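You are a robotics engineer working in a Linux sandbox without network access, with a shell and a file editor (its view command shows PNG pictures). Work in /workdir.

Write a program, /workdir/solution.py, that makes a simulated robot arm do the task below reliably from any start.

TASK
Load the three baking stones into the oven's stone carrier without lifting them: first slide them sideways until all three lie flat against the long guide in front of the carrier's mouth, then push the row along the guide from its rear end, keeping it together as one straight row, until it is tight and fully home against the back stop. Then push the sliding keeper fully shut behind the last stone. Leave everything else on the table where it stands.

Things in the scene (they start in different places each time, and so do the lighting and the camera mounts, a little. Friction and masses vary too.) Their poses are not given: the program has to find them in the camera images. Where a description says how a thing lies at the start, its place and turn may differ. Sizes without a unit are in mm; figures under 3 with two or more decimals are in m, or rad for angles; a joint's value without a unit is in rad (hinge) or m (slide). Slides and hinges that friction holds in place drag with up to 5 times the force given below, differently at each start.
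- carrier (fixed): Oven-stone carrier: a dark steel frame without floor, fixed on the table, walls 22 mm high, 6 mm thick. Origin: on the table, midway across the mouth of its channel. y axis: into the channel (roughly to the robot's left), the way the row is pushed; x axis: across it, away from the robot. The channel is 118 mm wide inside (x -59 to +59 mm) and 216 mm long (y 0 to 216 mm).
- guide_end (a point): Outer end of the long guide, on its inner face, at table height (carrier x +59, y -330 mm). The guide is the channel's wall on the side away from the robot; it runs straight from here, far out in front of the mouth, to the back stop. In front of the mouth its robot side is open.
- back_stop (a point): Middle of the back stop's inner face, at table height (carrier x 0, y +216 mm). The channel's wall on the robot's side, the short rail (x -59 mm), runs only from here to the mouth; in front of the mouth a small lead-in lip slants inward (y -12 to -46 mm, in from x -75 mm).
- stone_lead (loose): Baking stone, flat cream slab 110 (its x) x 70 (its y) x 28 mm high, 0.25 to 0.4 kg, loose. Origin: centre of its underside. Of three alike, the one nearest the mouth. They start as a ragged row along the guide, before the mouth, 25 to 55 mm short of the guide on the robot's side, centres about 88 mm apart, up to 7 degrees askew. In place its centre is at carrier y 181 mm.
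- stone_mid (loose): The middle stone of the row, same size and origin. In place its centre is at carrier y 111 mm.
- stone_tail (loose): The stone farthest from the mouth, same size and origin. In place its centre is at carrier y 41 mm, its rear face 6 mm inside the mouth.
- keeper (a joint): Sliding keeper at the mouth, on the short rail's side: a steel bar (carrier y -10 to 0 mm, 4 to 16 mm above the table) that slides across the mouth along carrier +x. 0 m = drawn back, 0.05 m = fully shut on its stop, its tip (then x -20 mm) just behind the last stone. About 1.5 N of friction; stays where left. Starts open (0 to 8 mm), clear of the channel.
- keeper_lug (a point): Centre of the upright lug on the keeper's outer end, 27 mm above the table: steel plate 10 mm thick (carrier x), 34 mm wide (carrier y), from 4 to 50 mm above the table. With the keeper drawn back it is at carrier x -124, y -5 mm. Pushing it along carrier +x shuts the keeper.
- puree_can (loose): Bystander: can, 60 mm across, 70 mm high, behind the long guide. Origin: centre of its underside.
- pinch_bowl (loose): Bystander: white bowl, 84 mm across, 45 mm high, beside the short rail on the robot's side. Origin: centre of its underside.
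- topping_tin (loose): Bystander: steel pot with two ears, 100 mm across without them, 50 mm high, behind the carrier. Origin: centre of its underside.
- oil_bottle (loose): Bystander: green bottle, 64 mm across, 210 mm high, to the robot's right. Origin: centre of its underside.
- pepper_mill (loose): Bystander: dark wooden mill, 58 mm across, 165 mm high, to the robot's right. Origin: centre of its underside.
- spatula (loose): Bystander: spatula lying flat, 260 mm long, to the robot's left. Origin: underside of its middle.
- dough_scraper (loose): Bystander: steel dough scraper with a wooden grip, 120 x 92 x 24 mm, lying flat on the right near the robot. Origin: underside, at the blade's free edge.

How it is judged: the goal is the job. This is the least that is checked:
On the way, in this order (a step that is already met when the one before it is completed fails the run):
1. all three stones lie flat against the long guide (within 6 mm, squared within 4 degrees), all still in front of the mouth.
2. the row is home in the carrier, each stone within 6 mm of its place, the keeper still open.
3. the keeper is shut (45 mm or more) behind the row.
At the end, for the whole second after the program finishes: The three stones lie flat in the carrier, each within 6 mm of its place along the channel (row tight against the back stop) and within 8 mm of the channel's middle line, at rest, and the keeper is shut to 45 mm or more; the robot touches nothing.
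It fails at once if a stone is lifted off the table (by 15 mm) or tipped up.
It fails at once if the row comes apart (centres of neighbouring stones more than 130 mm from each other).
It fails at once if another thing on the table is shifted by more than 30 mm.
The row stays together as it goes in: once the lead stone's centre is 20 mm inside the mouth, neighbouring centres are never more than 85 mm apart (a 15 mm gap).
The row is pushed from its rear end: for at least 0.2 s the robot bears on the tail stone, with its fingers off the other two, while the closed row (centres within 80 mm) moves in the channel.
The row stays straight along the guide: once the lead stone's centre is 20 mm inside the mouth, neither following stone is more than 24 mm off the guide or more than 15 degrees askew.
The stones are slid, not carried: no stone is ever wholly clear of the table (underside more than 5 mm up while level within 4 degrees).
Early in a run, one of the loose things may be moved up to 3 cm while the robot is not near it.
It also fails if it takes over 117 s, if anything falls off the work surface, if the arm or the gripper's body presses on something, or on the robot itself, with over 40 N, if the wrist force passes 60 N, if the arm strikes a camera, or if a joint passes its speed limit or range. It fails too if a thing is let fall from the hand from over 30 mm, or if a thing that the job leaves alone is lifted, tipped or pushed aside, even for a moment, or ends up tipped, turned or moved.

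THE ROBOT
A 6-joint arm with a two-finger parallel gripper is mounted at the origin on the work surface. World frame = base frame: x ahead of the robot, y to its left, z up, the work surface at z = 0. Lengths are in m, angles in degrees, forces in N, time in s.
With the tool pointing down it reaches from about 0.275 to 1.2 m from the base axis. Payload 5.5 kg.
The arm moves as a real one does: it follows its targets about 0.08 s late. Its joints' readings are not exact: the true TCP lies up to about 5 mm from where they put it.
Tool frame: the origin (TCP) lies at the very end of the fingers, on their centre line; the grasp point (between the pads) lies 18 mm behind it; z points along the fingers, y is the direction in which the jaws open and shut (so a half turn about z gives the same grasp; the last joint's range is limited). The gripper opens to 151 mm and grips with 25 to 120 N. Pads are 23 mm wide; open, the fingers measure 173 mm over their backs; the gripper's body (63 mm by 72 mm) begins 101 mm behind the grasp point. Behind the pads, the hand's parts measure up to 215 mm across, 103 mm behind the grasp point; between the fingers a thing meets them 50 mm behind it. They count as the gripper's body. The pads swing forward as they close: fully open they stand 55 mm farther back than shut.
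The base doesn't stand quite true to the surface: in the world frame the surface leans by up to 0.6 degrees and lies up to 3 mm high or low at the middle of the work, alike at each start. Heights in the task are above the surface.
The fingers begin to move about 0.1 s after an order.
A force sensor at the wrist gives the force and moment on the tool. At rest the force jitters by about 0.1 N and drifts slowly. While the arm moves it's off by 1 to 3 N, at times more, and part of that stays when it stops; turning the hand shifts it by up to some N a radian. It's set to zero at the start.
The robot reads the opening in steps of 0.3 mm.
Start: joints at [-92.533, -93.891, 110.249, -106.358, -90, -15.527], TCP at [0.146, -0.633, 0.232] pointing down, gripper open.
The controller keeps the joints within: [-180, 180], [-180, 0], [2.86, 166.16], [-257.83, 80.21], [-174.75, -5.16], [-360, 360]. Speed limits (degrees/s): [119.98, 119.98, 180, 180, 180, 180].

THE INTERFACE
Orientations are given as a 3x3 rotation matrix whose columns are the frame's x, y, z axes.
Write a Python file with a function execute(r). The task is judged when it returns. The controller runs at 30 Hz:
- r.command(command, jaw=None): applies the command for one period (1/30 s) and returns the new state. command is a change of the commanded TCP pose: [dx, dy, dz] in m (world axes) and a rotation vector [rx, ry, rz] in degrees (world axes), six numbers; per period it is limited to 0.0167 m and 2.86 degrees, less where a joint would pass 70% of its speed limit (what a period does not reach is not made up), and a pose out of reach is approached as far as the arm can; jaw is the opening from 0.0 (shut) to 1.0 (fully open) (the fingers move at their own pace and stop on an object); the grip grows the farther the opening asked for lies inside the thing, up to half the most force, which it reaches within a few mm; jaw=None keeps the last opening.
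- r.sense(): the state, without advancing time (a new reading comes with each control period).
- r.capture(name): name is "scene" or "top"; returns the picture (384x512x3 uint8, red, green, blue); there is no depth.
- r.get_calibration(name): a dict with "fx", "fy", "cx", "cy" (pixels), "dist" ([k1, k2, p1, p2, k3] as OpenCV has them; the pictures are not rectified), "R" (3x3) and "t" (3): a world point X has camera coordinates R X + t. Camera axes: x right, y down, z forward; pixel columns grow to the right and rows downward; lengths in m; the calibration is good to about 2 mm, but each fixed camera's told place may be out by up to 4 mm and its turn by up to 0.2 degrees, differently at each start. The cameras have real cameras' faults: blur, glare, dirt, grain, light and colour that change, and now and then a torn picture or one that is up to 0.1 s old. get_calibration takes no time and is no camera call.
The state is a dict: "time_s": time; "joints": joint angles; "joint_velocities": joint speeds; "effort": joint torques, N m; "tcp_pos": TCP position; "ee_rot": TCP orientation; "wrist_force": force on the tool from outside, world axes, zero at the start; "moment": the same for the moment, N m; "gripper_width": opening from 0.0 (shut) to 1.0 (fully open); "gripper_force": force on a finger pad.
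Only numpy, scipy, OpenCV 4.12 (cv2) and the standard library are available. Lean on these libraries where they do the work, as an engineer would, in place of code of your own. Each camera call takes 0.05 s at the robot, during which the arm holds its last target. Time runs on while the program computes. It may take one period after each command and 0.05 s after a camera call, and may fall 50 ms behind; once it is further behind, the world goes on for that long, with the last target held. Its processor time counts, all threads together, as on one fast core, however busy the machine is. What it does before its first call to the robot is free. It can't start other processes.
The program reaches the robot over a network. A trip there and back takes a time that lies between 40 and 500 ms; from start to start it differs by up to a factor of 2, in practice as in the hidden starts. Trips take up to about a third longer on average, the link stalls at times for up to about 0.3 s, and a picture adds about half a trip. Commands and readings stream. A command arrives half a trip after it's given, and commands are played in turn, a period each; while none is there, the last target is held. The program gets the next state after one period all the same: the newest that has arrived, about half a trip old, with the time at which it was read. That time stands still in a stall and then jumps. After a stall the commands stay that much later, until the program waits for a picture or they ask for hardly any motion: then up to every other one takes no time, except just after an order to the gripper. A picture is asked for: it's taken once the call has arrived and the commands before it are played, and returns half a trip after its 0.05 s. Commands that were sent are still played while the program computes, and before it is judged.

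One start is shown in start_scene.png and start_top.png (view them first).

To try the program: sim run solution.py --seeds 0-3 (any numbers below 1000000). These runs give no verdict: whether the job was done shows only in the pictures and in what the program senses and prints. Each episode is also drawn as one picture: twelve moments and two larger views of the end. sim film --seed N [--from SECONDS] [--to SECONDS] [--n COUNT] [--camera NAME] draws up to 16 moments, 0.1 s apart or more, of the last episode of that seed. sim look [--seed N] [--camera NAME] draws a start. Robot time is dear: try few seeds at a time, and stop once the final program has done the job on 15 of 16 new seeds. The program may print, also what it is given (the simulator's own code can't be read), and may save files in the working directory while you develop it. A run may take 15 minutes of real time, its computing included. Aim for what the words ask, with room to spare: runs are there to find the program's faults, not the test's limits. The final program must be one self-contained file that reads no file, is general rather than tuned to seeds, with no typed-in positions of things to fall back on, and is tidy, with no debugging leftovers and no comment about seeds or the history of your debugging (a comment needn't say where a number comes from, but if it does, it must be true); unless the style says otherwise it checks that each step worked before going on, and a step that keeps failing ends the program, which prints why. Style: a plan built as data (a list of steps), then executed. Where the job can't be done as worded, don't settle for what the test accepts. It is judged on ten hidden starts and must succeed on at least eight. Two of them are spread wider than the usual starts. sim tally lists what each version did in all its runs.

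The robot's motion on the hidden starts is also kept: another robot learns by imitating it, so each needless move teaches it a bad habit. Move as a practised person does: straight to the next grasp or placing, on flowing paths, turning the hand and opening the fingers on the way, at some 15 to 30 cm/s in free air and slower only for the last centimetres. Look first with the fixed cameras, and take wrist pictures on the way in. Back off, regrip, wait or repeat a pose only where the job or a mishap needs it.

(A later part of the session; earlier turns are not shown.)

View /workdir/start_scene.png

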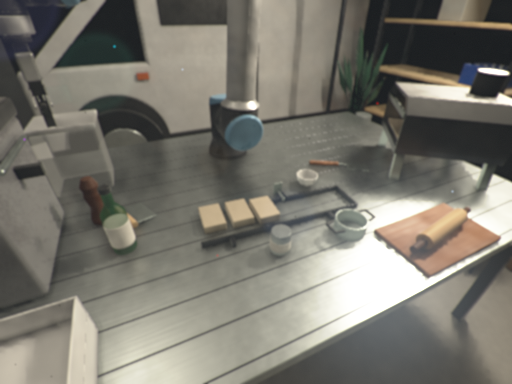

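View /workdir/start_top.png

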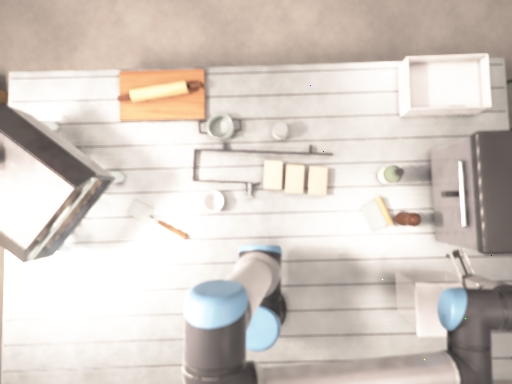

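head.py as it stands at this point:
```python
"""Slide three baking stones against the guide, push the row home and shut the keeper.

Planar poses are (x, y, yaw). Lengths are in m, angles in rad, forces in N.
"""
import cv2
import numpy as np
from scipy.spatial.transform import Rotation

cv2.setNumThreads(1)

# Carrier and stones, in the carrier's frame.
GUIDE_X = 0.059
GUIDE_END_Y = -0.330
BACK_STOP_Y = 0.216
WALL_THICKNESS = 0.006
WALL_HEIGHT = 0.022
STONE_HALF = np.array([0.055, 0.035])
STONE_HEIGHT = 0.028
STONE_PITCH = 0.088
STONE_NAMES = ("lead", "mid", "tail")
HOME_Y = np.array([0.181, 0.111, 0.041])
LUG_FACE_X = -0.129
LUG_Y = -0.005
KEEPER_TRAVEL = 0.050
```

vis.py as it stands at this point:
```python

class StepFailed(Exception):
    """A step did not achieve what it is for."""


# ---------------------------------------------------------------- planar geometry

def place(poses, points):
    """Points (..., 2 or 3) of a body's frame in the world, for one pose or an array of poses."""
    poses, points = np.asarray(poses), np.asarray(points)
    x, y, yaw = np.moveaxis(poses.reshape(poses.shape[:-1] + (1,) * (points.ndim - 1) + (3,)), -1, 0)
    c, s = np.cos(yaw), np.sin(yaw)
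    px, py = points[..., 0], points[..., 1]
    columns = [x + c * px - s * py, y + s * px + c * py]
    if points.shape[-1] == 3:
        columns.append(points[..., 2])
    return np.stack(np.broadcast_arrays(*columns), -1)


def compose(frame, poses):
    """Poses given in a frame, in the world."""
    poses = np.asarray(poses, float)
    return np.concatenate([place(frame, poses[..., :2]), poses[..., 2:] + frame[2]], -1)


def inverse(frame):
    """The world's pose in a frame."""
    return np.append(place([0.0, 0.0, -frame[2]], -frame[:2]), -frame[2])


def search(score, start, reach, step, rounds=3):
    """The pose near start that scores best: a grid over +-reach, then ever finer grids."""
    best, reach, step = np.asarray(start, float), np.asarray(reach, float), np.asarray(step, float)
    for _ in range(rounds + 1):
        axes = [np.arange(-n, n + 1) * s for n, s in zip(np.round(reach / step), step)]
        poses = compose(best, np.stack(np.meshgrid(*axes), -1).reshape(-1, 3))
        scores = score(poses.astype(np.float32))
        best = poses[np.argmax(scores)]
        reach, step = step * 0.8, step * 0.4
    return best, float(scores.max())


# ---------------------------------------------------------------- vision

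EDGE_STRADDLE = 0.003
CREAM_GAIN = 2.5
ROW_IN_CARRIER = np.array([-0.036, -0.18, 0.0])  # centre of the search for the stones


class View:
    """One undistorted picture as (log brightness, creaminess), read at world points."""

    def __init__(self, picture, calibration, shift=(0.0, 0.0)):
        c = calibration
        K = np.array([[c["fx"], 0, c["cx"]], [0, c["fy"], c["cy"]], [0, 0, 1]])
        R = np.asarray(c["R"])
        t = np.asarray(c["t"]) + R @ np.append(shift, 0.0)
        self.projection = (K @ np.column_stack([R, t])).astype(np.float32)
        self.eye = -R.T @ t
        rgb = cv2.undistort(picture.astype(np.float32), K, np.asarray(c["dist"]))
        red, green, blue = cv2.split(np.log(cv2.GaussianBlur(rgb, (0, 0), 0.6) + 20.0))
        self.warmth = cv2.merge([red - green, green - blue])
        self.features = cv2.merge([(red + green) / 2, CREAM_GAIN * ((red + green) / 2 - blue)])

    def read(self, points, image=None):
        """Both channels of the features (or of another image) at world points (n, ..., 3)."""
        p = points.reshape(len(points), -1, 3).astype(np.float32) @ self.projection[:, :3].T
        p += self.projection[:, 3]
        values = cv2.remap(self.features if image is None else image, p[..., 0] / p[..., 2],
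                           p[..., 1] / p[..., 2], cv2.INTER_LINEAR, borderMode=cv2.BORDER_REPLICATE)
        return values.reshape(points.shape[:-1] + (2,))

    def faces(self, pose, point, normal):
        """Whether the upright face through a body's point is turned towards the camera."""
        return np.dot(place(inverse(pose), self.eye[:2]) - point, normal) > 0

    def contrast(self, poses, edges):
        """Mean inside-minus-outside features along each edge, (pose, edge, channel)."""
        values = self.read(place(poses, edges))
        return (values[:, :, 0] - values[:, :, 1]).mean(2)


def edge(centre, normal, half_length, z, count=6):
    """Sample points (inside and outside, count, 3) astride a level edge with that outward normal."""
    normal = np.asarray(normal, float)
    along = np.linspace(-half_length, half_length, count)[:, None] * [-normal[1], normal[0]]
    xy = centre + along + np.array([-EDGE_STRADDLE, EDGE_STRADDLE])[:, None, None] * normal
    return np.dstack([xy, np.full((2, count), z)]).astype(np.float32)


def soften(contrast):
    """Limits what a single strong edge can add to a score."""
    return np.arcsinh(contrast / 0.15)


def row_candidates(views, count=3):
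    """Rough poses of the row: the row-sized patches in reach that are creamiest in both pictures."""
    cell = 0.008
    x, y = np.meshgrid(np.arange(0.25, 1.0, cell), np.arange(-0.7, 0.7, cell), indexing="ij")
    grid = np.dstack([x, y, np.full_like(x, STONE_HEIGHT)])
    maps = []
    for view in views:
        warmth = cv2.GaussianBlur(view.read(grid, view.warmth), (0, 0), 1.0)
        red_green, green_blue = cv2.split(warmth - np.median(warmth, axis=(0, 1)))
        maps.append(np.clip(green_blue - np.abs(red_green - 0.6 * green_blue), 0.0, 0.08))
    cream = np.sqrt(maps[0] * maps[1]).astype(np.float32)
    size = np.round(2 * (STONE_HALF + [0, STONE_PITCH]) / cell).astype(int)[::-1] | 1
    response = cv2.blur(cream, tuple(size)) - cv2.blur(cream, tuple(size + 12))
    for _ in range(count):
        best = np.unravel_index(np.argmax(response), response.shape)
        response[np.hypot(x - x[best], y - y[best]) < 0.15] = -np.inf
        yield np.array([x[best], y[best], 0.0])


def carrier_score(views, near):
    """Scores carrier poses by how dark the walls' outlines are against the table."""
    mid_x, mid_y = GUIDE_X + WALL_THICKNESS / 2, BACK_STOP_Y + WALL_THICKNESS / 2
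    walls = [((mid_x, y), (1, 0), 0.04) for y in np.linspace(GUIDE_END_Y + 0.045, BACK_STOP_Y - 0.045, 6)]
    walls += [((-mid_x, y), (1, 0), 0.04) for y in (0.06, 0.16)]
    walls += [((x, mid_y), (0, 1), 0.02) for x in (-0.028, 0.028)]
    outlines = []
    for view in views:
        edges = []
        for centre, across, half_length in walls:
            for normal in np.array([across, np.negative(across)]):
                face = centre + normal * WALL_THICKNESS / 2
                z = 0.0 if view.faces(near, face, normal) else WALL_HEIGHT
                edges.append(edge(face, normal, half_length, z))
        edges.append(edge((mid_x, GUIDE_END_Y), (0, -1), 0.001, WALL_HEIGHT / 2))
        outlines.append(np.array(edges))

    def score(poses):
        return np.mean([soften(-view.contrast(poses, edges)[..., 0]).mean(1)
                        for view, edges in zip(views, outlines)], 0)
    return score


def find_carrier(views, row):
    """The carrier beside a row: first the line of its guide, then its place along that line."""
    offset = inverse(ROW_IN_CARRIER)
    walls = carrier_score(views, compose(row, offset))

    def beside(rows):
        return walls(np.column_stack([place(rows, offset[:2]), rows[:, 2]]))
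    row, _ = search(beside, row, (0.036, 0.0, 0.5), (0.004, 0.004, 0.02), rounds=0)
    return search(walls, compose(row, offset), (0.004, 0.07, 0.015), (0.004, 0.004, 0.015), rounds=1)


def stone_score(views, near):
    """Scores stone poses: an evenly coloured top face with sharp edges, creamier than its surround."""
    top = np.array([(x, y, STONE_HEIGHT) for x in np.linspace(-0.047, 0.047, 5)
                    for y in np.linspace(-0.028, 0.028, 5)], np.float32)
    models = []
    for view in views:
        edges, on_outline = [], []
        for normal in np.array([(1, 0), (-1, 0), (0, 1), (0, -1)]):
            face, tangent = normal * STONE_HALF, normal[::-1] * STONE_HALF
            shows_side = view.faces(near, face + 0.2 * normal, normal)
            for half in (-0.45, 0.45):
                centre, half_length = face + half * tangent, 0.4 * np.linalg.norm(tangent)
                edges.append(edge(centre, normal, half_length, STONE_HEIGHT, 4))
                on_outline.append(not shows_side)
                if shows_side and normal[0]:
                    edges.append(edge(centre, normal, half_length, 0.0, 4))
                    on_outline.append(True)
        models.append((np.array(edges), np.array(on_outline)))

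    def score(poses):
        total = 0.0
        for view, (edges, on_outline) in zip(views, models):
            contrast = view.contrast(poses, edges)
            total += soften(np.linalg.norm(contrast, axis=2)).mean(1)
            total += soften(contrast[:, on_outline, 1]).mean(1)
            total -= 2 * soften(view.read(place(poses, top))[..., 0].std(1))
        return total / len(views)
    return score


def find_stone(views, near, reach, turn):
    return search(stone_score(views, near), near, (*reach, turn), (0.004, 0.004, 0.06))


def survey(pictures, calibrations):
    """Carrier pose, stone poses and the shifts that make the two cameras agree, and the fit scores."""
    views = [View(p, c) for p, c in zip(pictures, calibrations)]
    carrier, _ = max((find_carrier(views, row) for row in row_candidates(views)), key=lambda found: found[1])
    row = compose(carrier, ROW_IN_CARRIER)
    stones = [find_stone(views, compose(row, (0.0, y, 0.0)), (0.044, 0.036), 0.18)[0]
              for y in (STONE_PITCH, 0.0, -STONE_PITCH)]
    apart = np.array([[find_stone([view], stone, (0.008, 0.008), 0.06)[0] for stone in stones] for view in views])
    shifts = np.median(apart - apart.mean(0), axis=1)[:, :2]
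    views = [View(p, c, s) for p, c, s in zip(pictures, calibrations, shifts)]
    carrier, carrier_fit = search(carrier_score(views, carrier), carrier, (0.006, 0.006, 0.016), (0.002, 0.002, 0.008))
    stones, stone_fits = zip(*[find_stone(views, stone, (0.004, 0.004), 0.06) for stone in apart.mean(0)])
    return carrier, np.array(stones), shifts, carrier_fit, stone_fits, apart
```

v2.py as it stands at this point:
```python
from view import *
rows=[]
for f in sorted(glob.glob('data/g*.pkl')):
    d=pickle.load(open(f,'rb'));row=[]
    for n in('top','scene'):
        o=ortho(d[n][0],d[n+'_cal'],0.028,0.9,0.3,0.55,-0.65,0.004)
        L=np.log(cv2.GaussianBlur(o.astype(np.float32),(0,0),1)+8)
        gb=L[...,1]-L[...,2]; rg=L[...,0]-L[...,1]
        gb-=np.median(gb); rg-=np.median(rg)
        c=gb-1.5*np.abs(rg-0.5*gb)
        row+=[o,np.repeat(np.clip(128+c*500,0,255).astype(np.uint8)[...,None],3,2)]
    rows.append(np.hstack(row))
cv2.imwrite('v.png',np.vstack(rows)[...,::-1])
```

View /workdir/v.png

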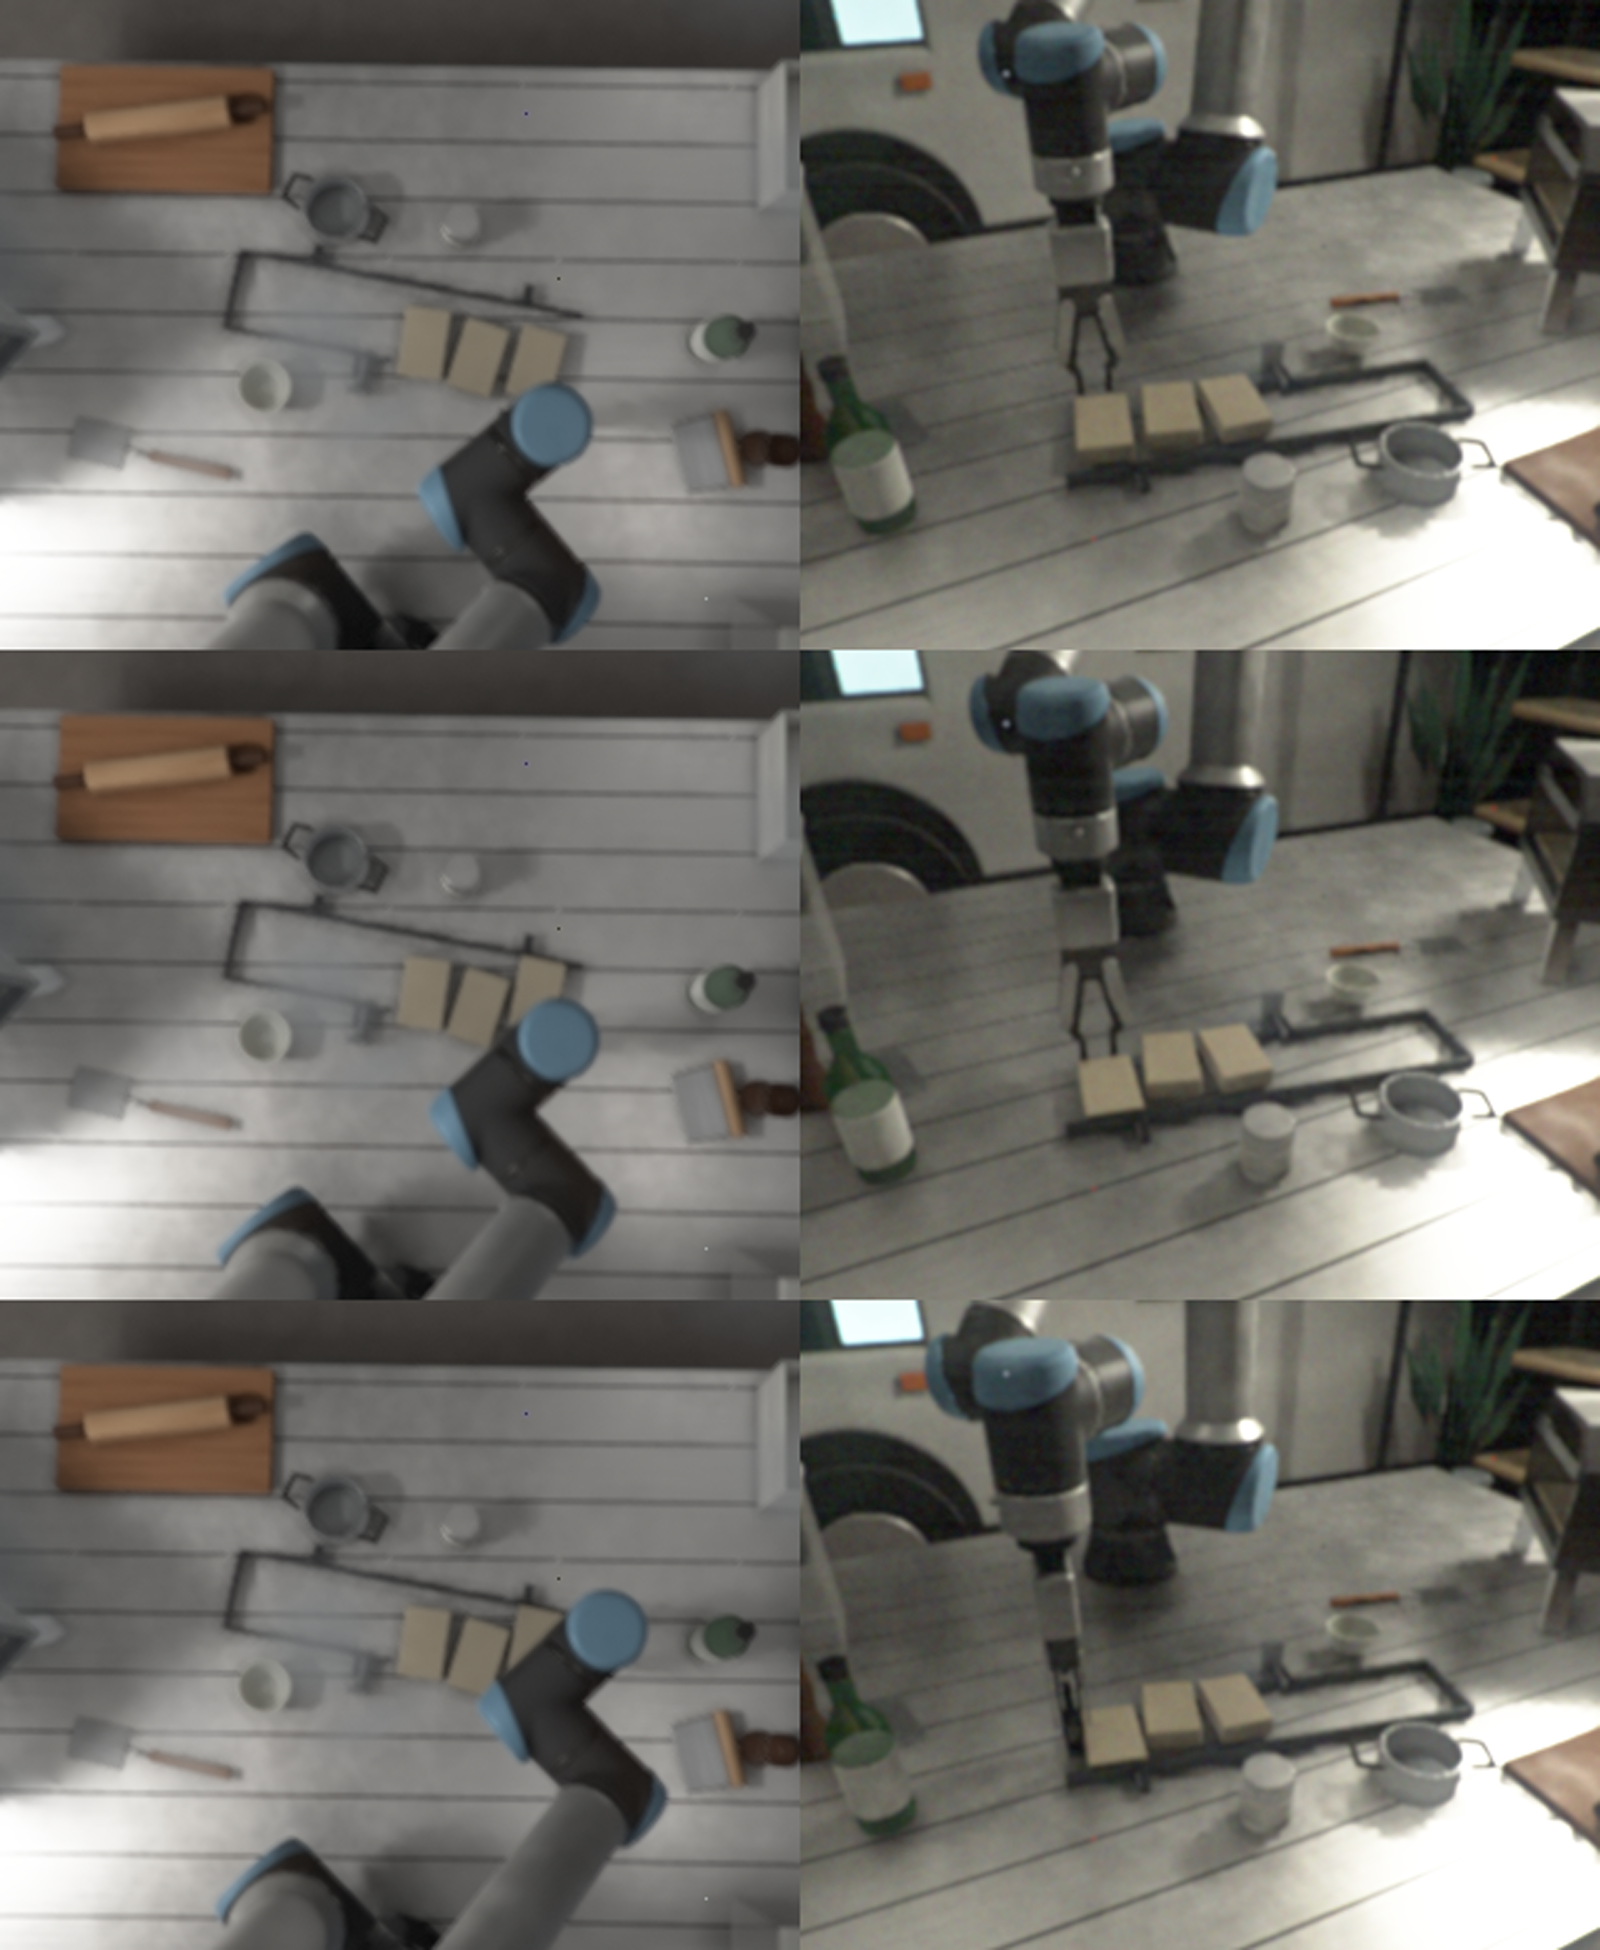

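```bash
cd /workdir; python3 - <<'E'
h=open('head.py').read()
h=h.replace("import cv2\nimport numpy as np\nfrom scipy.spatial.transform import Rotation\n","from collections import namedtuple\n\nimport cv2\nimport numpy as np\nfrom scipy.ndimage import convolve1d\n")
h=h.replace("HOME_Y = np.array([0.181, 0.111, 0.041])\n","ROW_HALF = STONE_HALF * [1, 3]\nLIP_END_Y = -0.046\n").replace("LUG_Y = -0.005\n","LUG_Y = -0.005\nLUG_HEIGHT = 0.050\n")
h=h.replace('''Planar poses are (x, y, yaw).''','''The fixed cameras find the carrier and the stones. Every push is made with the fingertips
and ends by feel, against the guide, the back stop or the keeper's stop.

Planar poses are (x, y, yaw), hand poses (x, y, z, yaw).
''').replace("\n Lengths","\nLengths")
v=open('vis.py').read()
a=v.index("def stone_score")
v=v[:a]+'''def slab_score(views, near, half):
    """Scores poses of a slab: an evenly coloured top with sharp edges, creamier than its surround."""
    inner = np.linspace(-1, 1, 5)[:, None] * (half - 0.008)
    top = np.array([(x, y, STONE_HEIGHT) for x in inner[:, 0] for y in inner[:, 1]], np.float32)
    normals = np.array([(1, 0), (-1, 0), (0, 1), (0, -1)])
    edges = np.array([edge(n * half + part * n[::-1] * half, n, 0.4 * abs(n[::-1] @ half), STONE_HEIGHT, 4)
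                      for n in normals for part in (-0.45, 0.45)])
    # Beyond an edge whose side face is plainly in sight the picture shows stone, not table.
    outlines = [np.repeat([not view.faces(near, n * (half + 0.2), n) for n in normals], 2) for view in views]

    def score(poses):
        total = 0.0
        for view, outline in zip(views, outlines):
            contrast = view.contrast(poses, edges)
            total += soften(np.linalg.norm(contrast, axis=2)).mean(1)
            total += soften(contrast[:, outline, 1]).mean(1)
            total -= 2 * soften(view.read(place(poses, top))[..., 0].std(1))
        return total / len(views)
    return score


def find_slab(views, near, reach, half=STONE_HALF):
    """Pose and score of a stone, or of the closed row, within reach (x, y, yaw) of a pose."""
    return search(slab_score(views, near, half), near, reach, (0.004, 0.004, 0.06))


def survey(pictures, calibrations):
    """The carrier's pose, the stones' poses, and per camera the shift that makes the two agree."""
    views = [View(p, c) for p, c in zip(pictures, calibrations)]
    carrier, _ = max((find_carrier(views, row) for row in row_candidates(views)), key=lambda found: found[1])
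    row = compose(carrier, ROW_IN_CARRIER)
    stones = [find_slab(views, compose(row, (0.0, y, 0.0)), (0.048, 0.036, 0.18))[0]
              for y in (STONE_PITCH, 0.0, -STONE_PITCH)]

    singly = np.array([[find_slab([view], stone, (0.008, 0.008, 0.06))[0] for stone in stones] for view in views])
    shifts = np.median(singly - singly.mean(0), axis=1)[:, :2]
    views = [View(p, c, shift) for p, c, shift in zip(pictures, calibrations, shifts)]
    carrier, carrier_fit = search(carrier_score(views, carrier), carrier, (0.006, 0.006, 0.016), (0.002, 0.002, 0.008))
    stones, stone_fits = zip(*[find_slab(views, stone, (0.004, 0.004, 0.06)) for stone in singly.mean(0)])
    require(carrier_fit > MIN_CARRIER_FIT, "the carrier is not to be seen")
    require(min(stone_fits) > MIN_SLAB_FIT, "not all three stones are to be seen")
    return carrier, np.array(stones), shifts
'''
v=v.replace("CREAM_GAIN = 2.5\n","CREAM_GAIN = 2.5\nMIN_CARRIER_FIT = 0.35\nMIN_SLAB_FIT = 0.4\n")
v=v.replace('''is for."""
''','''is for."""


def require(condition, complaint):
    if not condition:
        raise StepFailed(complaint)
''')
m='''

# ---------------------------------------------------------------- motion

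PERIOD = 1 / 30
TRAVEL_SPEED = 0.28
NEAR_SPEED = 0.16
CREEP_SPEED = 0.005
TURN_SPEED = 1.3
BLEND = np.hanning(14) / np.hanning(14).sum()  # rounds a path's corners and changes of speed
MAX_LEAD = 0.0017  # the arm is stiff and its readings late: this bounds the force against a stop
STOP_FORCE = 6.0  # on top of the sliding drag
CRASH_FORCE = 30.0
MAX_WAIT = 3.0

Leg = namedtuple("Leg", "pose speed jaw", defaults=[None])


class Arm:
    """Streams blended paths to the robot, the tool pointing down throughout."""

    def __init__(self, robot):
        self.robot = robot
        self.state = robot.sense()
        rotation = self.state["ee_rot"]
        self.target = np.append(self.state["tcp_pos"], np.arctan2(rotation[1][0], rotation[0][0]))

    def send(self, pose, jaw=None):
        change = pose - self.target
        self.state = self.robot.command([*change[:3], 0.0, 0.0, np.degrees(change[3])], jaw)
        self.target = pose

    def sample(self, legs):
        """A blended path through the legs: per period a pose and the index of its leg."""
        poses = np.array([self.target] + [leg.pose for leg in legs])
        changes = np.diff(poses, axis=0)
        durations = np.maximum(np.linalg.norm(changes[:, :3], axis=1) / [leg.speed for leg in legs],
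                               np.abs(changes[:, 3]) / TURN_SPEED)
        ends = np.cumsum(durations + 1e-6)
        ramp = len(BLEND) / 2 * PERIOD
        times = np.arange(-ramp + 2 * PERIOD, ends[-1] + ramp, PERIOD)
        path = np.column_stack([np.interp(times, np.append(0.0, ends), column) for column in poses.T])
        return zip(convolve1d(path, BLEND, axis=0, mode="nearest"), np.searchsorted(ends[:-1], times))

    def advance(self, pose, jaw):
        """One period of a path; after a collision, returns to where the path was still free."""
        free = np.append(self.state["tcp_pos"], self.target[3])
        self.send(pose, jaw)
        if np.linalg.norm(self.state["wrist_force"]) > CRASH_FORCE:
            periods = int(np.linalg.norm(free - self.target) / (TRAVEL_SPEED * PERIOD)) + 1
            for back in np.linspace(self.target, free, periods + 1)[1:]:
                self.send(back)
            self.hold(0.6)
            raise StepFailed("the hand ran into something")

    def hold(self, seconds):
        for _ in range(round(seconds / PERIOD)):
            self.send(self.target)

    def move(self, legs):
        for pose, index in self.sample(legs):
            self.advance(pose, legs[index].jaw)

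    def push(self, route, direction, distance, doubt, speed):
        """Follows the route, then pushes on along direction (a hand pose's change per metre) to a stop.

        The stop is expected at distance +- doubt; that stretch is crept along.
        Returns how far beyond the expected place the stop was felt.
        """
        expected = route[-1].pose + distance * direction
        legs = route + [Leg(expected - min(doubt, distance) * direction, speed),
                        Leg(expected + (doubt + 0.008) * direction, CREEP_SPEED)]
        drags = []

        def beyond(pose):
            return (pose[:2] - expected[:2]) @ direction[:2]

        for pose, index in self.sample(legs):
            if index < len(route):
                self.advance(pose, legs[index].jaw)
                continue
            for _ in range(round(MAX_WAIT / PERIOD)):
                reached = beyond(self.state["tcp_pos"])
                force = -self.state["wrist_force"][:2] @ direction[:2]
                if reached < -doubt - MAX_LEAD or not drags:
                    drags.append(force)
                elif force > np.median(drags[-15:]) + STOP_FORCE:
                    self.send(self.target - np.clip(beyond(self.target) - reached + 0.001, 0.0, 0.01) * direction)
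                    return reached
                if beyond(pose) <= max(reached, -doubt) + MAX_LEAD:
                    break
                self.send(self.target)
            else:
                raise StepFailed("the arm does not follow the push")
            self.advance(pose, None)
        raise StepFailed("no stop was felt where it should be")


# ---------------------------------------------------------------- the job

CAMERAS = ("top", "scene")
PUSH_JAW = 0.2  # two fingertips this far apart turn a stone square to the push
FINGER_HALF_SPAN = 0.026
FINGER_HALF = 0.012
STANDOFF = FINGER_HALF + 0.018
PUSH_HEIGHT = 0.011
LUG_PUSH_HEIGHT = 0.032
OVER_STONES = STONE_HEIGHT + 0.018
OVER_LUG = LUG_HEIGHT + 0.020
SIDEWAYS, ALONG = 0.0, -np.pi / 2  # the hand's yaw on the carrier
SLIDE_SPEED = 0.06
ROW_SPEED = 0.09
SIGHT_DOUBT = 0.011  # of a stop's place as the cameras give it
TOUCH_DOUBT = 0.003  # once the guide has been felt
KEEPER_DOUBT = 0.006
SQUARING_RATE = 4.0  # rad per metre pushed
MAX_SPREAD = 0.118  # between neighbouring stones' centres
FLUSH_GAP, FLUSH_TURN = 0.005, np.radians(3.5)


class Job:
    """What is known of the scene, and the actions and checks on it, in the carrier's frame."""

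    def __init__(self, robot):
        self.robot = robot
        self.arm = Arm(robot)
        self.calibrations = [robot.get_calibration(name) for name in CAMERAS]
        self.carrier = self.stones = self.scene_shift = None
        self.waiting = [0, 1, 2]
        self.pushed = None
        self.overrun = None  # of the latest push, beyond its expected stop
        self.guide_error = None  # carrier x as felt minus as seen

    def leg(self, x, y, z, yaw, speed=NEAR_SPEED, jaw=None):
        return Leg(np.append(place(self.carrier, (x, y, z)), self.carrier[2] + yaw), speed, jaw)

    def hand(self):
        """The hand's target pose in the carrier's frame."""
        return np.append(place(inverse(self.carrier), self.arm.target[:3]), self.arm.target[3] - self.carrier[2])

    def push(self, route, axis, stop, doubt, speed):
        """Pushes along a carrier axis (0 or 1) until the hand is stopped, near that coordinate."""
        direction = np.append(place((0.0, 0.0, self.carrier[2]), np.eye(2)[axis]), (0.0, 0.0))
        start = place(inverse(self.carrier), route[-1].pose[:2])[axis]
        self.overrun = self.arm.push(route, direction, stop - start, doubt, speed)

    def look(self, poses, reach, half=STONE_HALF):
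        """Finds slabs near the given poses with the scene camera, whose view the arm leaves free."""
        for _ in range(ATTEMPTS):
            view = View(self.robot.capture("scene"), self.calibrations[1], self.scene_shift)
            found, fits = zip(*[find_slab([view], compose(self.carrier, pose), reach, half) for pose in poses])
            if min(fits) > MIN_SLAB_FIT:
                return compose(inverse(self.carrier), found)
        raise StepFailed("the stones are not to be seen")

    def update_stones(self):
        self.stones = self.look(self.stones, (0.036, 0.036, 0.12))

    def gap(self, index):
        return GUIDE_X - STONE_HALF[0] - self.stones[index, 0]

    def is_flush(self, index):
        return abs(self.gap(index)) < FLUSH_GAP and abs(self.stones[index, 2]) < FLUSH_TURN

    def corners(self, index):
        return place(self.stones[index], STONE_HALF * [(1, 1), (1, -1), (-1, -1), (-1, 1)])

    def slide_start(self, index):
        """Where the fingertips stand before a stone's side, clear of the lead-in lip's line."""
        y = place(self.stones[index], (-STONE_HALF[0], 0.0))[1]
        return self.corners(index)[:, 0].min() - STANDOFF, min(y, LIP_END_Y - FINGER_HALF_SPAN - 0.012)

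    def next_stone(self):
        """The foremost waiting stone that can go to the guide without leaving a neighbour behind."""
        for i in self.waiting:
            if all(np.hypot(self.stones[i, 1] - self.stones[j, 1], self.gap(j)) < MAX_SPREAD
                   for j in self.waiting if abs(i - j) == 1):
                return i
        return max(self.waiting, key=self.gap)

    # Actions and their checks.

    def find_things(self):
        self.carrier, stones, shifts = survey([self.robot.capture(name) for name in CAMERAS], self.calibrations)
        self.stones = compose(inverse(self.carrier), stones)
        self.scene_shift = shifts[1]

    def check_layout(self):
        require(np.all(-np.diff(self.stones[:, 1]) > 2 * STONE_HALF[1] - 0.005), "the stones do not form a row")
        require(all(self.gap(i) > -FLUSH_GAP for i in self.waiting), "the stones do not lie beside the guide")

    def reach_over(self):
        """Sets off rising and closes the fingers only then, as they swing downward in closing."""
        start = self.arm.target
        goal = self.leg(*self.slide_start(self.next_stone()), OVER_LUG, SIDEWAYS).pose
        risen, midway = start + 0.25 * (goal - start), start + 0.5 * (goal - start)
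        risen[2], midway[2] = start[2] + 0.03, start[2] + 0.01
        self.arm.move([Leg(risen, TRAVEL_SPEED), Leg(midway, TRAVEL_SPEED, PUSH_JAW), Leg(goal, TRAVEL_SPEED)])

    def check_ready(self):
        self.update_stones()
        self.check_layout()
        require(abs(self.arm.state["gripper_width"] - PUSH_JAW) < 0.05, "the fingers did not close")

    def slide_stone(self):
        index = self.pushed = self.next_stone()
        x, y = self.slide_start(index)
        hand_x, hand_y, hand_z, _ = self.hand()
        if hand_z > STONE_HEIGHT:
            route = [self.leg(x, y, OVER_STONES, SIDEWAYS)]
        else:
            passed = [i for i in range(3) if min(y, hand_y) - 0.04 < self.stones[i, 1] < max(y, hand_y) + 0.04]
            x = min([x] + [self.slide_start(i)[0] for i in passed])
            route = [self.leg(min(x, hand_x), hand_y, PUSH_HEIGHT, SIDEWAYS)]
        route.append(self.leg(x, y, PUSH_HEIGHT, SIDEWAYS, 0.8 * NEAR_SPEED))

        # A stone with too short a way to come square meets the guide early, with a corner.
        skew = max(0.0, abs(self.stones[index, 2]) - SQUARING_RATE * self.gap(index))
        doubt = SIGHT_DOUBT if self.guide_error is None else TOUCH_DOUBT
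        doubt += skew * (STONE_HALF[1] + FINGER_HALF_SPAN)
        stop = GUIDE_X - 2 * STONE_HALF[0] - FINGER_HALF + (self.guide_error or 0.0)
        self.push(route, 0, stop, doubt, SLIDE_SPEED)
        self.stones[index] = GUIDE_X - STONE_HALF[0], y, 0.0

    def check_stone(self):
        self.update_stones()
        index = self.pushed
        require(self.is_flush(index), f"the {STONE_NAMES[index]} stone is {self.gap(index) * 1000:.0f} mm "
                f"off the guide and {np.degrees(self.stones[index, 2]):.0f} degrees askew")
        self.guide_error = (self.guide_error or 0.0) + self.overrun
        self.waiting.remove(index)

    def push_row(self):
        x = GUIDE_X - STONE_HALF[0] + self.guide_error
        hand_x, hand_y, _, hand_yaw = self.hand()
        if abs(hand_yaw - ALONG) < 0.01:
            route = [self.leg(x, hand_y - STANDOFF, PUSH_HEIGHT, ALONG)]
        else:
            y = self.corners(2)[:, 1].min() - STANDOFF
            route = [self.leg(hand_x - 0.012, hand_y, OVER_STONES, hand_yaw),
                     self.leg(x, y, OVER_STONES, ALONG),
                     self.leg(x, y, PUSH_HEIGHT, ALONG, 0.8 * NEAR_SPEED)]
        self.push(route, 1, BACK_STOP_Y - 2 * ROW_HALF[1] - FINGER_HALF, SIGHT_DOUBT, ROW_SPEED)

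    def check_row(self):
        require(self.overrun > -SIGHT_DOUBT, f"the row stopped {-self.overrun * 1000:.0f} mm short of the back stop")

    def shut_keeper(self):
        hand_x, hand_y, _, _ = self.hand()
        face = LUG_FACE_X + self.guide_error
        route = [self.leg(face - STANDOFF, LUG_Y, LUG_PUSH_HEIGHT, ALONG, 0.8 * NEAR_SPEED)]
        if hand_x > face + KEEPER_TRAVEL:
            route[:0] = [self.leg(hand_x - 0.005, hand_y - 0.012, OVER_STONES, ALONG),
                         self.leg(face + KEEPER_TRAVEL + 0.01, LUG_Y, OVER_LUG, ALONG, jaw=0.0),
                         self.leg(face - STANDOFF, LUG_Y, OVER_LUG, ALONG)]
        self.push(route, 0, face + KEEPER_TRAVEL - FINGER_HALF, KEEPER_DOUBT, SLIDE_SPEED)

    def check_keeper(self):
        require(self.overrun > -KEEPER_DOUBT, f"the keeper stopped {-self.overrun * 1000:.0f} mm short")

    def withdraw(self):
        x, y, z, yaw = self.hand()
        if z < OVER_LUG:
            self.arm.move([self.leg(x - 0.015, y, z + 0.01, yaw), self.leg(x - 0.04, y, OVER_LUG + 0.04, yaw)])

    def check_loaded(self):
        home = np.array([0.0, BACK_STOP_Y - ROW_HALF[1], 0.0])
        x, y, _ = self.look([home], (0.016, 0.024, 0.06), ROW_HALF)[0] - home
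        require(abs(x) < 0.008 and abs(y) < 0.006, f"the row is seen ({x * 1000:.0f}, {y * 1000:.0f}) mm from its place")


# ---------------------------------------------------------------- the plan

ATTEMPTS = 3

Step = namedtuple("Step", "name action check")

PLAN = [
    Step("find the carrier and the stones", Job.find_things, Job.check_layout),
    Step("reach over to the row", Job.reach_over, Job.check_ready),
    Step("slide the first stone to the guide", Job.slide_stone, Job.check_stone),
    Step("slide the second stone to the guide", Job.slide_stone, Job.check_stone),
    Step("slide the third stone to the guide", Job.slide_stone, Job.check_stone),
    Step("push the row home", Job.push_row, Job.check_row),
    Step("shut the keeper", Job.shut_keeper, Job.check_keeper),
    Step("withdraw", Job.withdraw, Job.check_loaded),
]


def execute(r):
    job = Job(r)
    for step in PLAN:
        for attempt in range(1, ATTEMPTS + 1):
            try:
                step.action(job)
                step.check(job)
                break
            except StepFailed as failure:
                print(f"{step.name}, attempt {attempt}: {failure}")
        else:
            print(f"Giving up: could not {step.name}.")
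            return
    print("The stones are loaded and the keeper is shut.")
'''
open('solution.py','w').write(h+v+m)
E
cat > devtail.py <<'E'


import pickle as _p
_exec=execute
def execute(r):
    D={'pics':[],'log':[],'cal':{n:r.get_calibration(n) for n in CAMERAS}}
    class R:
        sense=staticmethod(r.sense); get_calibration=staticmethod(r.get_calibration)
        def capture(s,n):
            p=r.capture(n); D['pics'].append((n,p)); return p
        def command(s,c,j=None):
            st=r.command(c,j); D['log'].append([st['time_s'],*c,*st['tcp_pos'],*st['wrist_force'],st['gripper_force']]); return st
    def wrap(st):
        def chk(job):
            D['job']=(job.carrier,job.scene_shift)
            try: st.check(job)
            finally:
                L=np.array(D['log'][D.get('i',0):] or [[0]*14]); D['i']=len(D['log'])
                print('%5.1f %-16s over %5.1f peak %4.1f'%(r.sense()['time_s'],st.name[:16],(job.overrun or 0)*1e3,np.linalg.norm(L[:,10:13],axis=1).max()), ' '.join('%.1f'%v for v in (job.stones*[1e3,1e3,57.3]).ravel()) if st.name[:3] in('fin','rea','sli') else '')
        return Step(st.name,st.action,chk)
    PLAN[:]=[wrap(s) for s in PLAN]
    _exec(R())
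    _p.dump(D,open('/workdir/data/r_%d.pkl'%int(abs(D['cal']['top']['t'][0])*1e6),'wb'))
E
cat > tv2.py <<'E'
from solution import *
import pickle,glob
np.set_printoptions(precision=1,suppress=True,linewidth=200)
for f in sorted(glob.glob('data/g*.pkl')):
    d=pickle.load(open(f,'rb'));N=('top','scene');u=[1e3,1e3,57.3]
    car,st,sh=survey([d[n][0] for n in N],[d[n+'_cal'] for n in N])
    v=View(d['scene'][0],d['scene_cal'],sh[1])
    a,fit=zip(*[find_slab([v],s,(.036,.036,.12)) for s in st])
    print(car*u,sh[0]*1e3,(compose(inverse(car),st)*u).ravel(),((np.array(a)-st)*u).ravel(),np.array(fit))
E
python3 tv2.py; cat solution.py devtail.py > dev.py;  sim run dev.py --seeds 0-1
```

```text
[560.3  -2.1   1.8] [-2.4  0.4] [ -45.4  -90.8   -5.4  -30.4 -181.1   -0.7  -37.8 -266.9    5.4] [-0.  -0.6  0.6  0.   0.   0.  -0.   0.3  0.2] [1.8 1.9 2.1]
[627.3  42.6  -7.2] [-3.2  1.2] [ -36.3  -92.2    3.9  -38.4 -178.6   -2.1  -35.3 -265.5    5.2] [ 0.   0.   0.   0.   0.  -0.2  0.   0.   0.4] [2.1 2.1 2.3]
[565.6  43.1  -7.4] [-2.2  0.7] [ -38.2  -88.3    1.3  -34.2 -178.4   -1.5  -30.7 -265.3   -1.3] [-0.2  0.5 -0.2 -0.  -0.3 -0.2  0.   0.   0. ] [1.8 1.8 2.1]
[565.1  50.5   9.8] [-1.8  4.2] [ -41.5  -91.7   -6.7  -23.3 -178.9   -0.5  -25.6 -266.6   -4.2] [-0.6 -0.3 -0.4  0.3 -0.2  0.1  1.4  0.5  0.9] [1.5 1.5 1.6]
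[597.4  70.8   5.5] [2.1 3.1] [ -35.6  -92.9   -1.6  -31.4 -177.8    0.7  -39.1 -265.8    2.7] [ 0.5  0.   0.4  0.  -0.3 -0.2 -0.5 -0.1  0. ] [2.  1.7 1.9]
[571.4  19.1  -8.3] [2.7 0.3] [ -33.2  -91.1   -7.1  -40.9 -179.4   -5.5  -37.8 -266.9    0.9] [ 0.1  0.5  0.4 -0.2  0.1  0.3  0.1 -0.   0.9] [2.  2.2 2.3]
[556.3  62.6   5.2] [-3.6  3.6] [ -27.7  -93.2   -0.6  -27.7 -182.8   -6.7  -42.3 -270.    -0.3] [-0.9  0.2  0.4  0.4 -1.2  0.   0.3  0.   0. ] [1.5 1.6 1.7]
[560.4  47.1 -10.2] [0.4 0.6] [ -29.8  -90.6    1.5  -35.4 -180.6   -7.1  -27.  -271.3   -4.5] [0.3 0.5 0.4 0.  0.  0.  0.  0.  0. ] [1.6 1.8 1.9]
[585.5  32.9  -2.3] [-0.3  2.1] [ -21.9  -90.4   -0.1  -40.4 -177.4    2.5  -34.5 -267.1   -6.3] [-1.   0.9  0.3  0.3 -0.3 -0.2  1.2 -0.8 -0.3] [2.1 1.6 1.9]
[598.1  23.5  -9. ] [ 2.8 -1.7] [ -40.5  -92.3    3.3  -41.3 -178.8    1.   -34.4 -267.2   -1.4] [ 0.3  0.6 -0.2  0.3 -0.  -0.2  0.3 -0.3 -0.2] [1.9 1.9 2.2]
[586.9  58.3  -8.7] [-0.1  1.5] [ -33.8  -90.5   -5.3  -27.1 -178.8   -1.1  -38.3 -264.6   -2.3] [ 0.3  0.2  0.2  0.7  0.2  0.7  0.9 -0.3  0.4] [1.9 2.  2.1]
[572.3  49.9  -2.7] [0.3 1.5] [ -26.8  -89.9   -4.8  -34.4 -180.     4.4  -50.3 -265.2    2.9] [ 0.3  0.3 -0.1 -0.5  0.2  0.4 -0.4 -0.3 -0.1] [1.4 1.6 1.8]
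[595.9  55.2   1.2] [-3.9  0.8] [ -31.7  -95.1   -6.2  -34.6 -182.5   -3.8  -46.9 -269.8   -0. ] [ 0.   0.4 -0.3 -0.  -0.5  0.  -0.   0.3 -0.7] [2.  1.9 2. ]
[565.5  36.    0.6] [2.  1.8] [ -45.7  -90.     0.9  -34.  -178.7   -2.   -35.2 -265.4    1.7] [-1.2  0.2  0.4  0.1 -0.6  0.7  0.   0.   0.4] [1.8 1.5 1.8]
seed 0: ran (32.72 s, 0.37 s of it while the program computed)
  peaks (forces smoothed over 0.04 s; joint_speed as a share of its limit): {'wrist_N': 29.56, 'joint_speed': 0.41}
  printed:
      1.0 find the carrier over   0.0 peak  0.0 -29.8 -90.6 1.5 -35.4 -180.6 -7.1 -27.0 -271.3 -4.5
      4.4 reach over to th over   0.0 peak  2.3 -30.1 -90.3 1.3 -31.8 -179.6 -7.6 -23.9 -271.6 -4.7
      8.2 slide the first  over  -4.3 peak 13.6 6.8 -94.6 -1.9 -40.8 -179.7 -5.1 -31.3 -271.3 -3.0
     12.0 slide the second over   0.2 peak 14.9 2.8 -94.2 -1.1 6.0 -174.8 -0.7 -25.7 -271.4 -4.0
     15.6 slide the third  over   0.3 peak 16.1 3.0 -94.2 -0.7 3.6 -174.5 -0.5 7.0 -267.6 0.2
     24.0 push the row hom over  -1.5 peak 10.4 
     29.8 shut the keeper  over   1.7 peak 15.5 
     31.3 withdraw         over   1.7 peak 24.1 
    The stones are loaded and the keeper is shut.
seed 1: ran (25.27 s, 0.17 s of it while the program computed)
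  peaks (forces smoothed over 0.04 s; joint_speed as a share of its limit): {'wrist_N': 32.97, 'joint_speed': 0.3}
  printed:
      0.8 find the carrier over   0.0 peak  0.0 -27.7 -93.2 -0.6 -27.7 -182.8 -6.7 -42.3 -270.0 -0.3
      4.2 reach over to th over   0.0 peak  4.4 -29.6 -92.6 -0.3 -27.7 -183.7 -6.6 -42.5 -270.3 -0.0
      7.9 slide the first  over  -4.4 peak 13.9 7.6 -91.1 0.1 -27.9 -183.5 -6.9 -43.9 -270.4 -1.1
     11.2 slide the second over  -0.4 peak 12.7 8.6 -92.3 -0.3 9.6 -175.7 1.4 -42.0 -270.2 -0.0
    slide the second stone to the guide, attempt 1: the mid stone is -6 mm off the guide and 1 degrees askew
     13.5 slide the second over  -0.4 peak 15.8 8.6 -92.3 -0.3 10.1 -175.8 1.6 -42.3 -270.2 -0.3
    slide the second stone to the guide, attempt 2: the mid stone is -6 mm off the guide and 2 degrees askew
     15.8 slide the second over  -0.4 peak 14.4 5.5 -91.1 0.4 7.0 -174.9 1.9 -43.9 -270.8 -1.4
     19.5 slide the third  over  -0.4 peak 11.7 8.3 -92.2 -0.4 8.6 -176.0 0.6 9.4 -268.9 1.1
    slide the third stone to the guide, attempt 1: the tail stone is -5 mm off the guide and 1 degrees askew
     21.7 slide the third  over  -0.4 peak 12.8 8.9 -92.8 -0.4 8.0 -175.5 1.0 9.2 -269.0 1.0
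    slide the third stone to the guide, attempt 2: the tail stone is -5 mm off the guide and 1 degrees askew
     23.9 slide the third  over  -0.4 peak 11.4 8.3 -92.2 -0.4 8.0 -175.5 1.0 12.0 -269.3 0.4
    slide the third stone to the guide, attempt 3: the tail stone is -8 mm off the guide and 0 degrees askew
    Giving up: could not slide the third stone to the guide.
seed 0 drawn, picture: /workdir/pics/film_19_0.png
seed 1 drawn, picture: /workdir/pics/film_19_1.png
2 run
```

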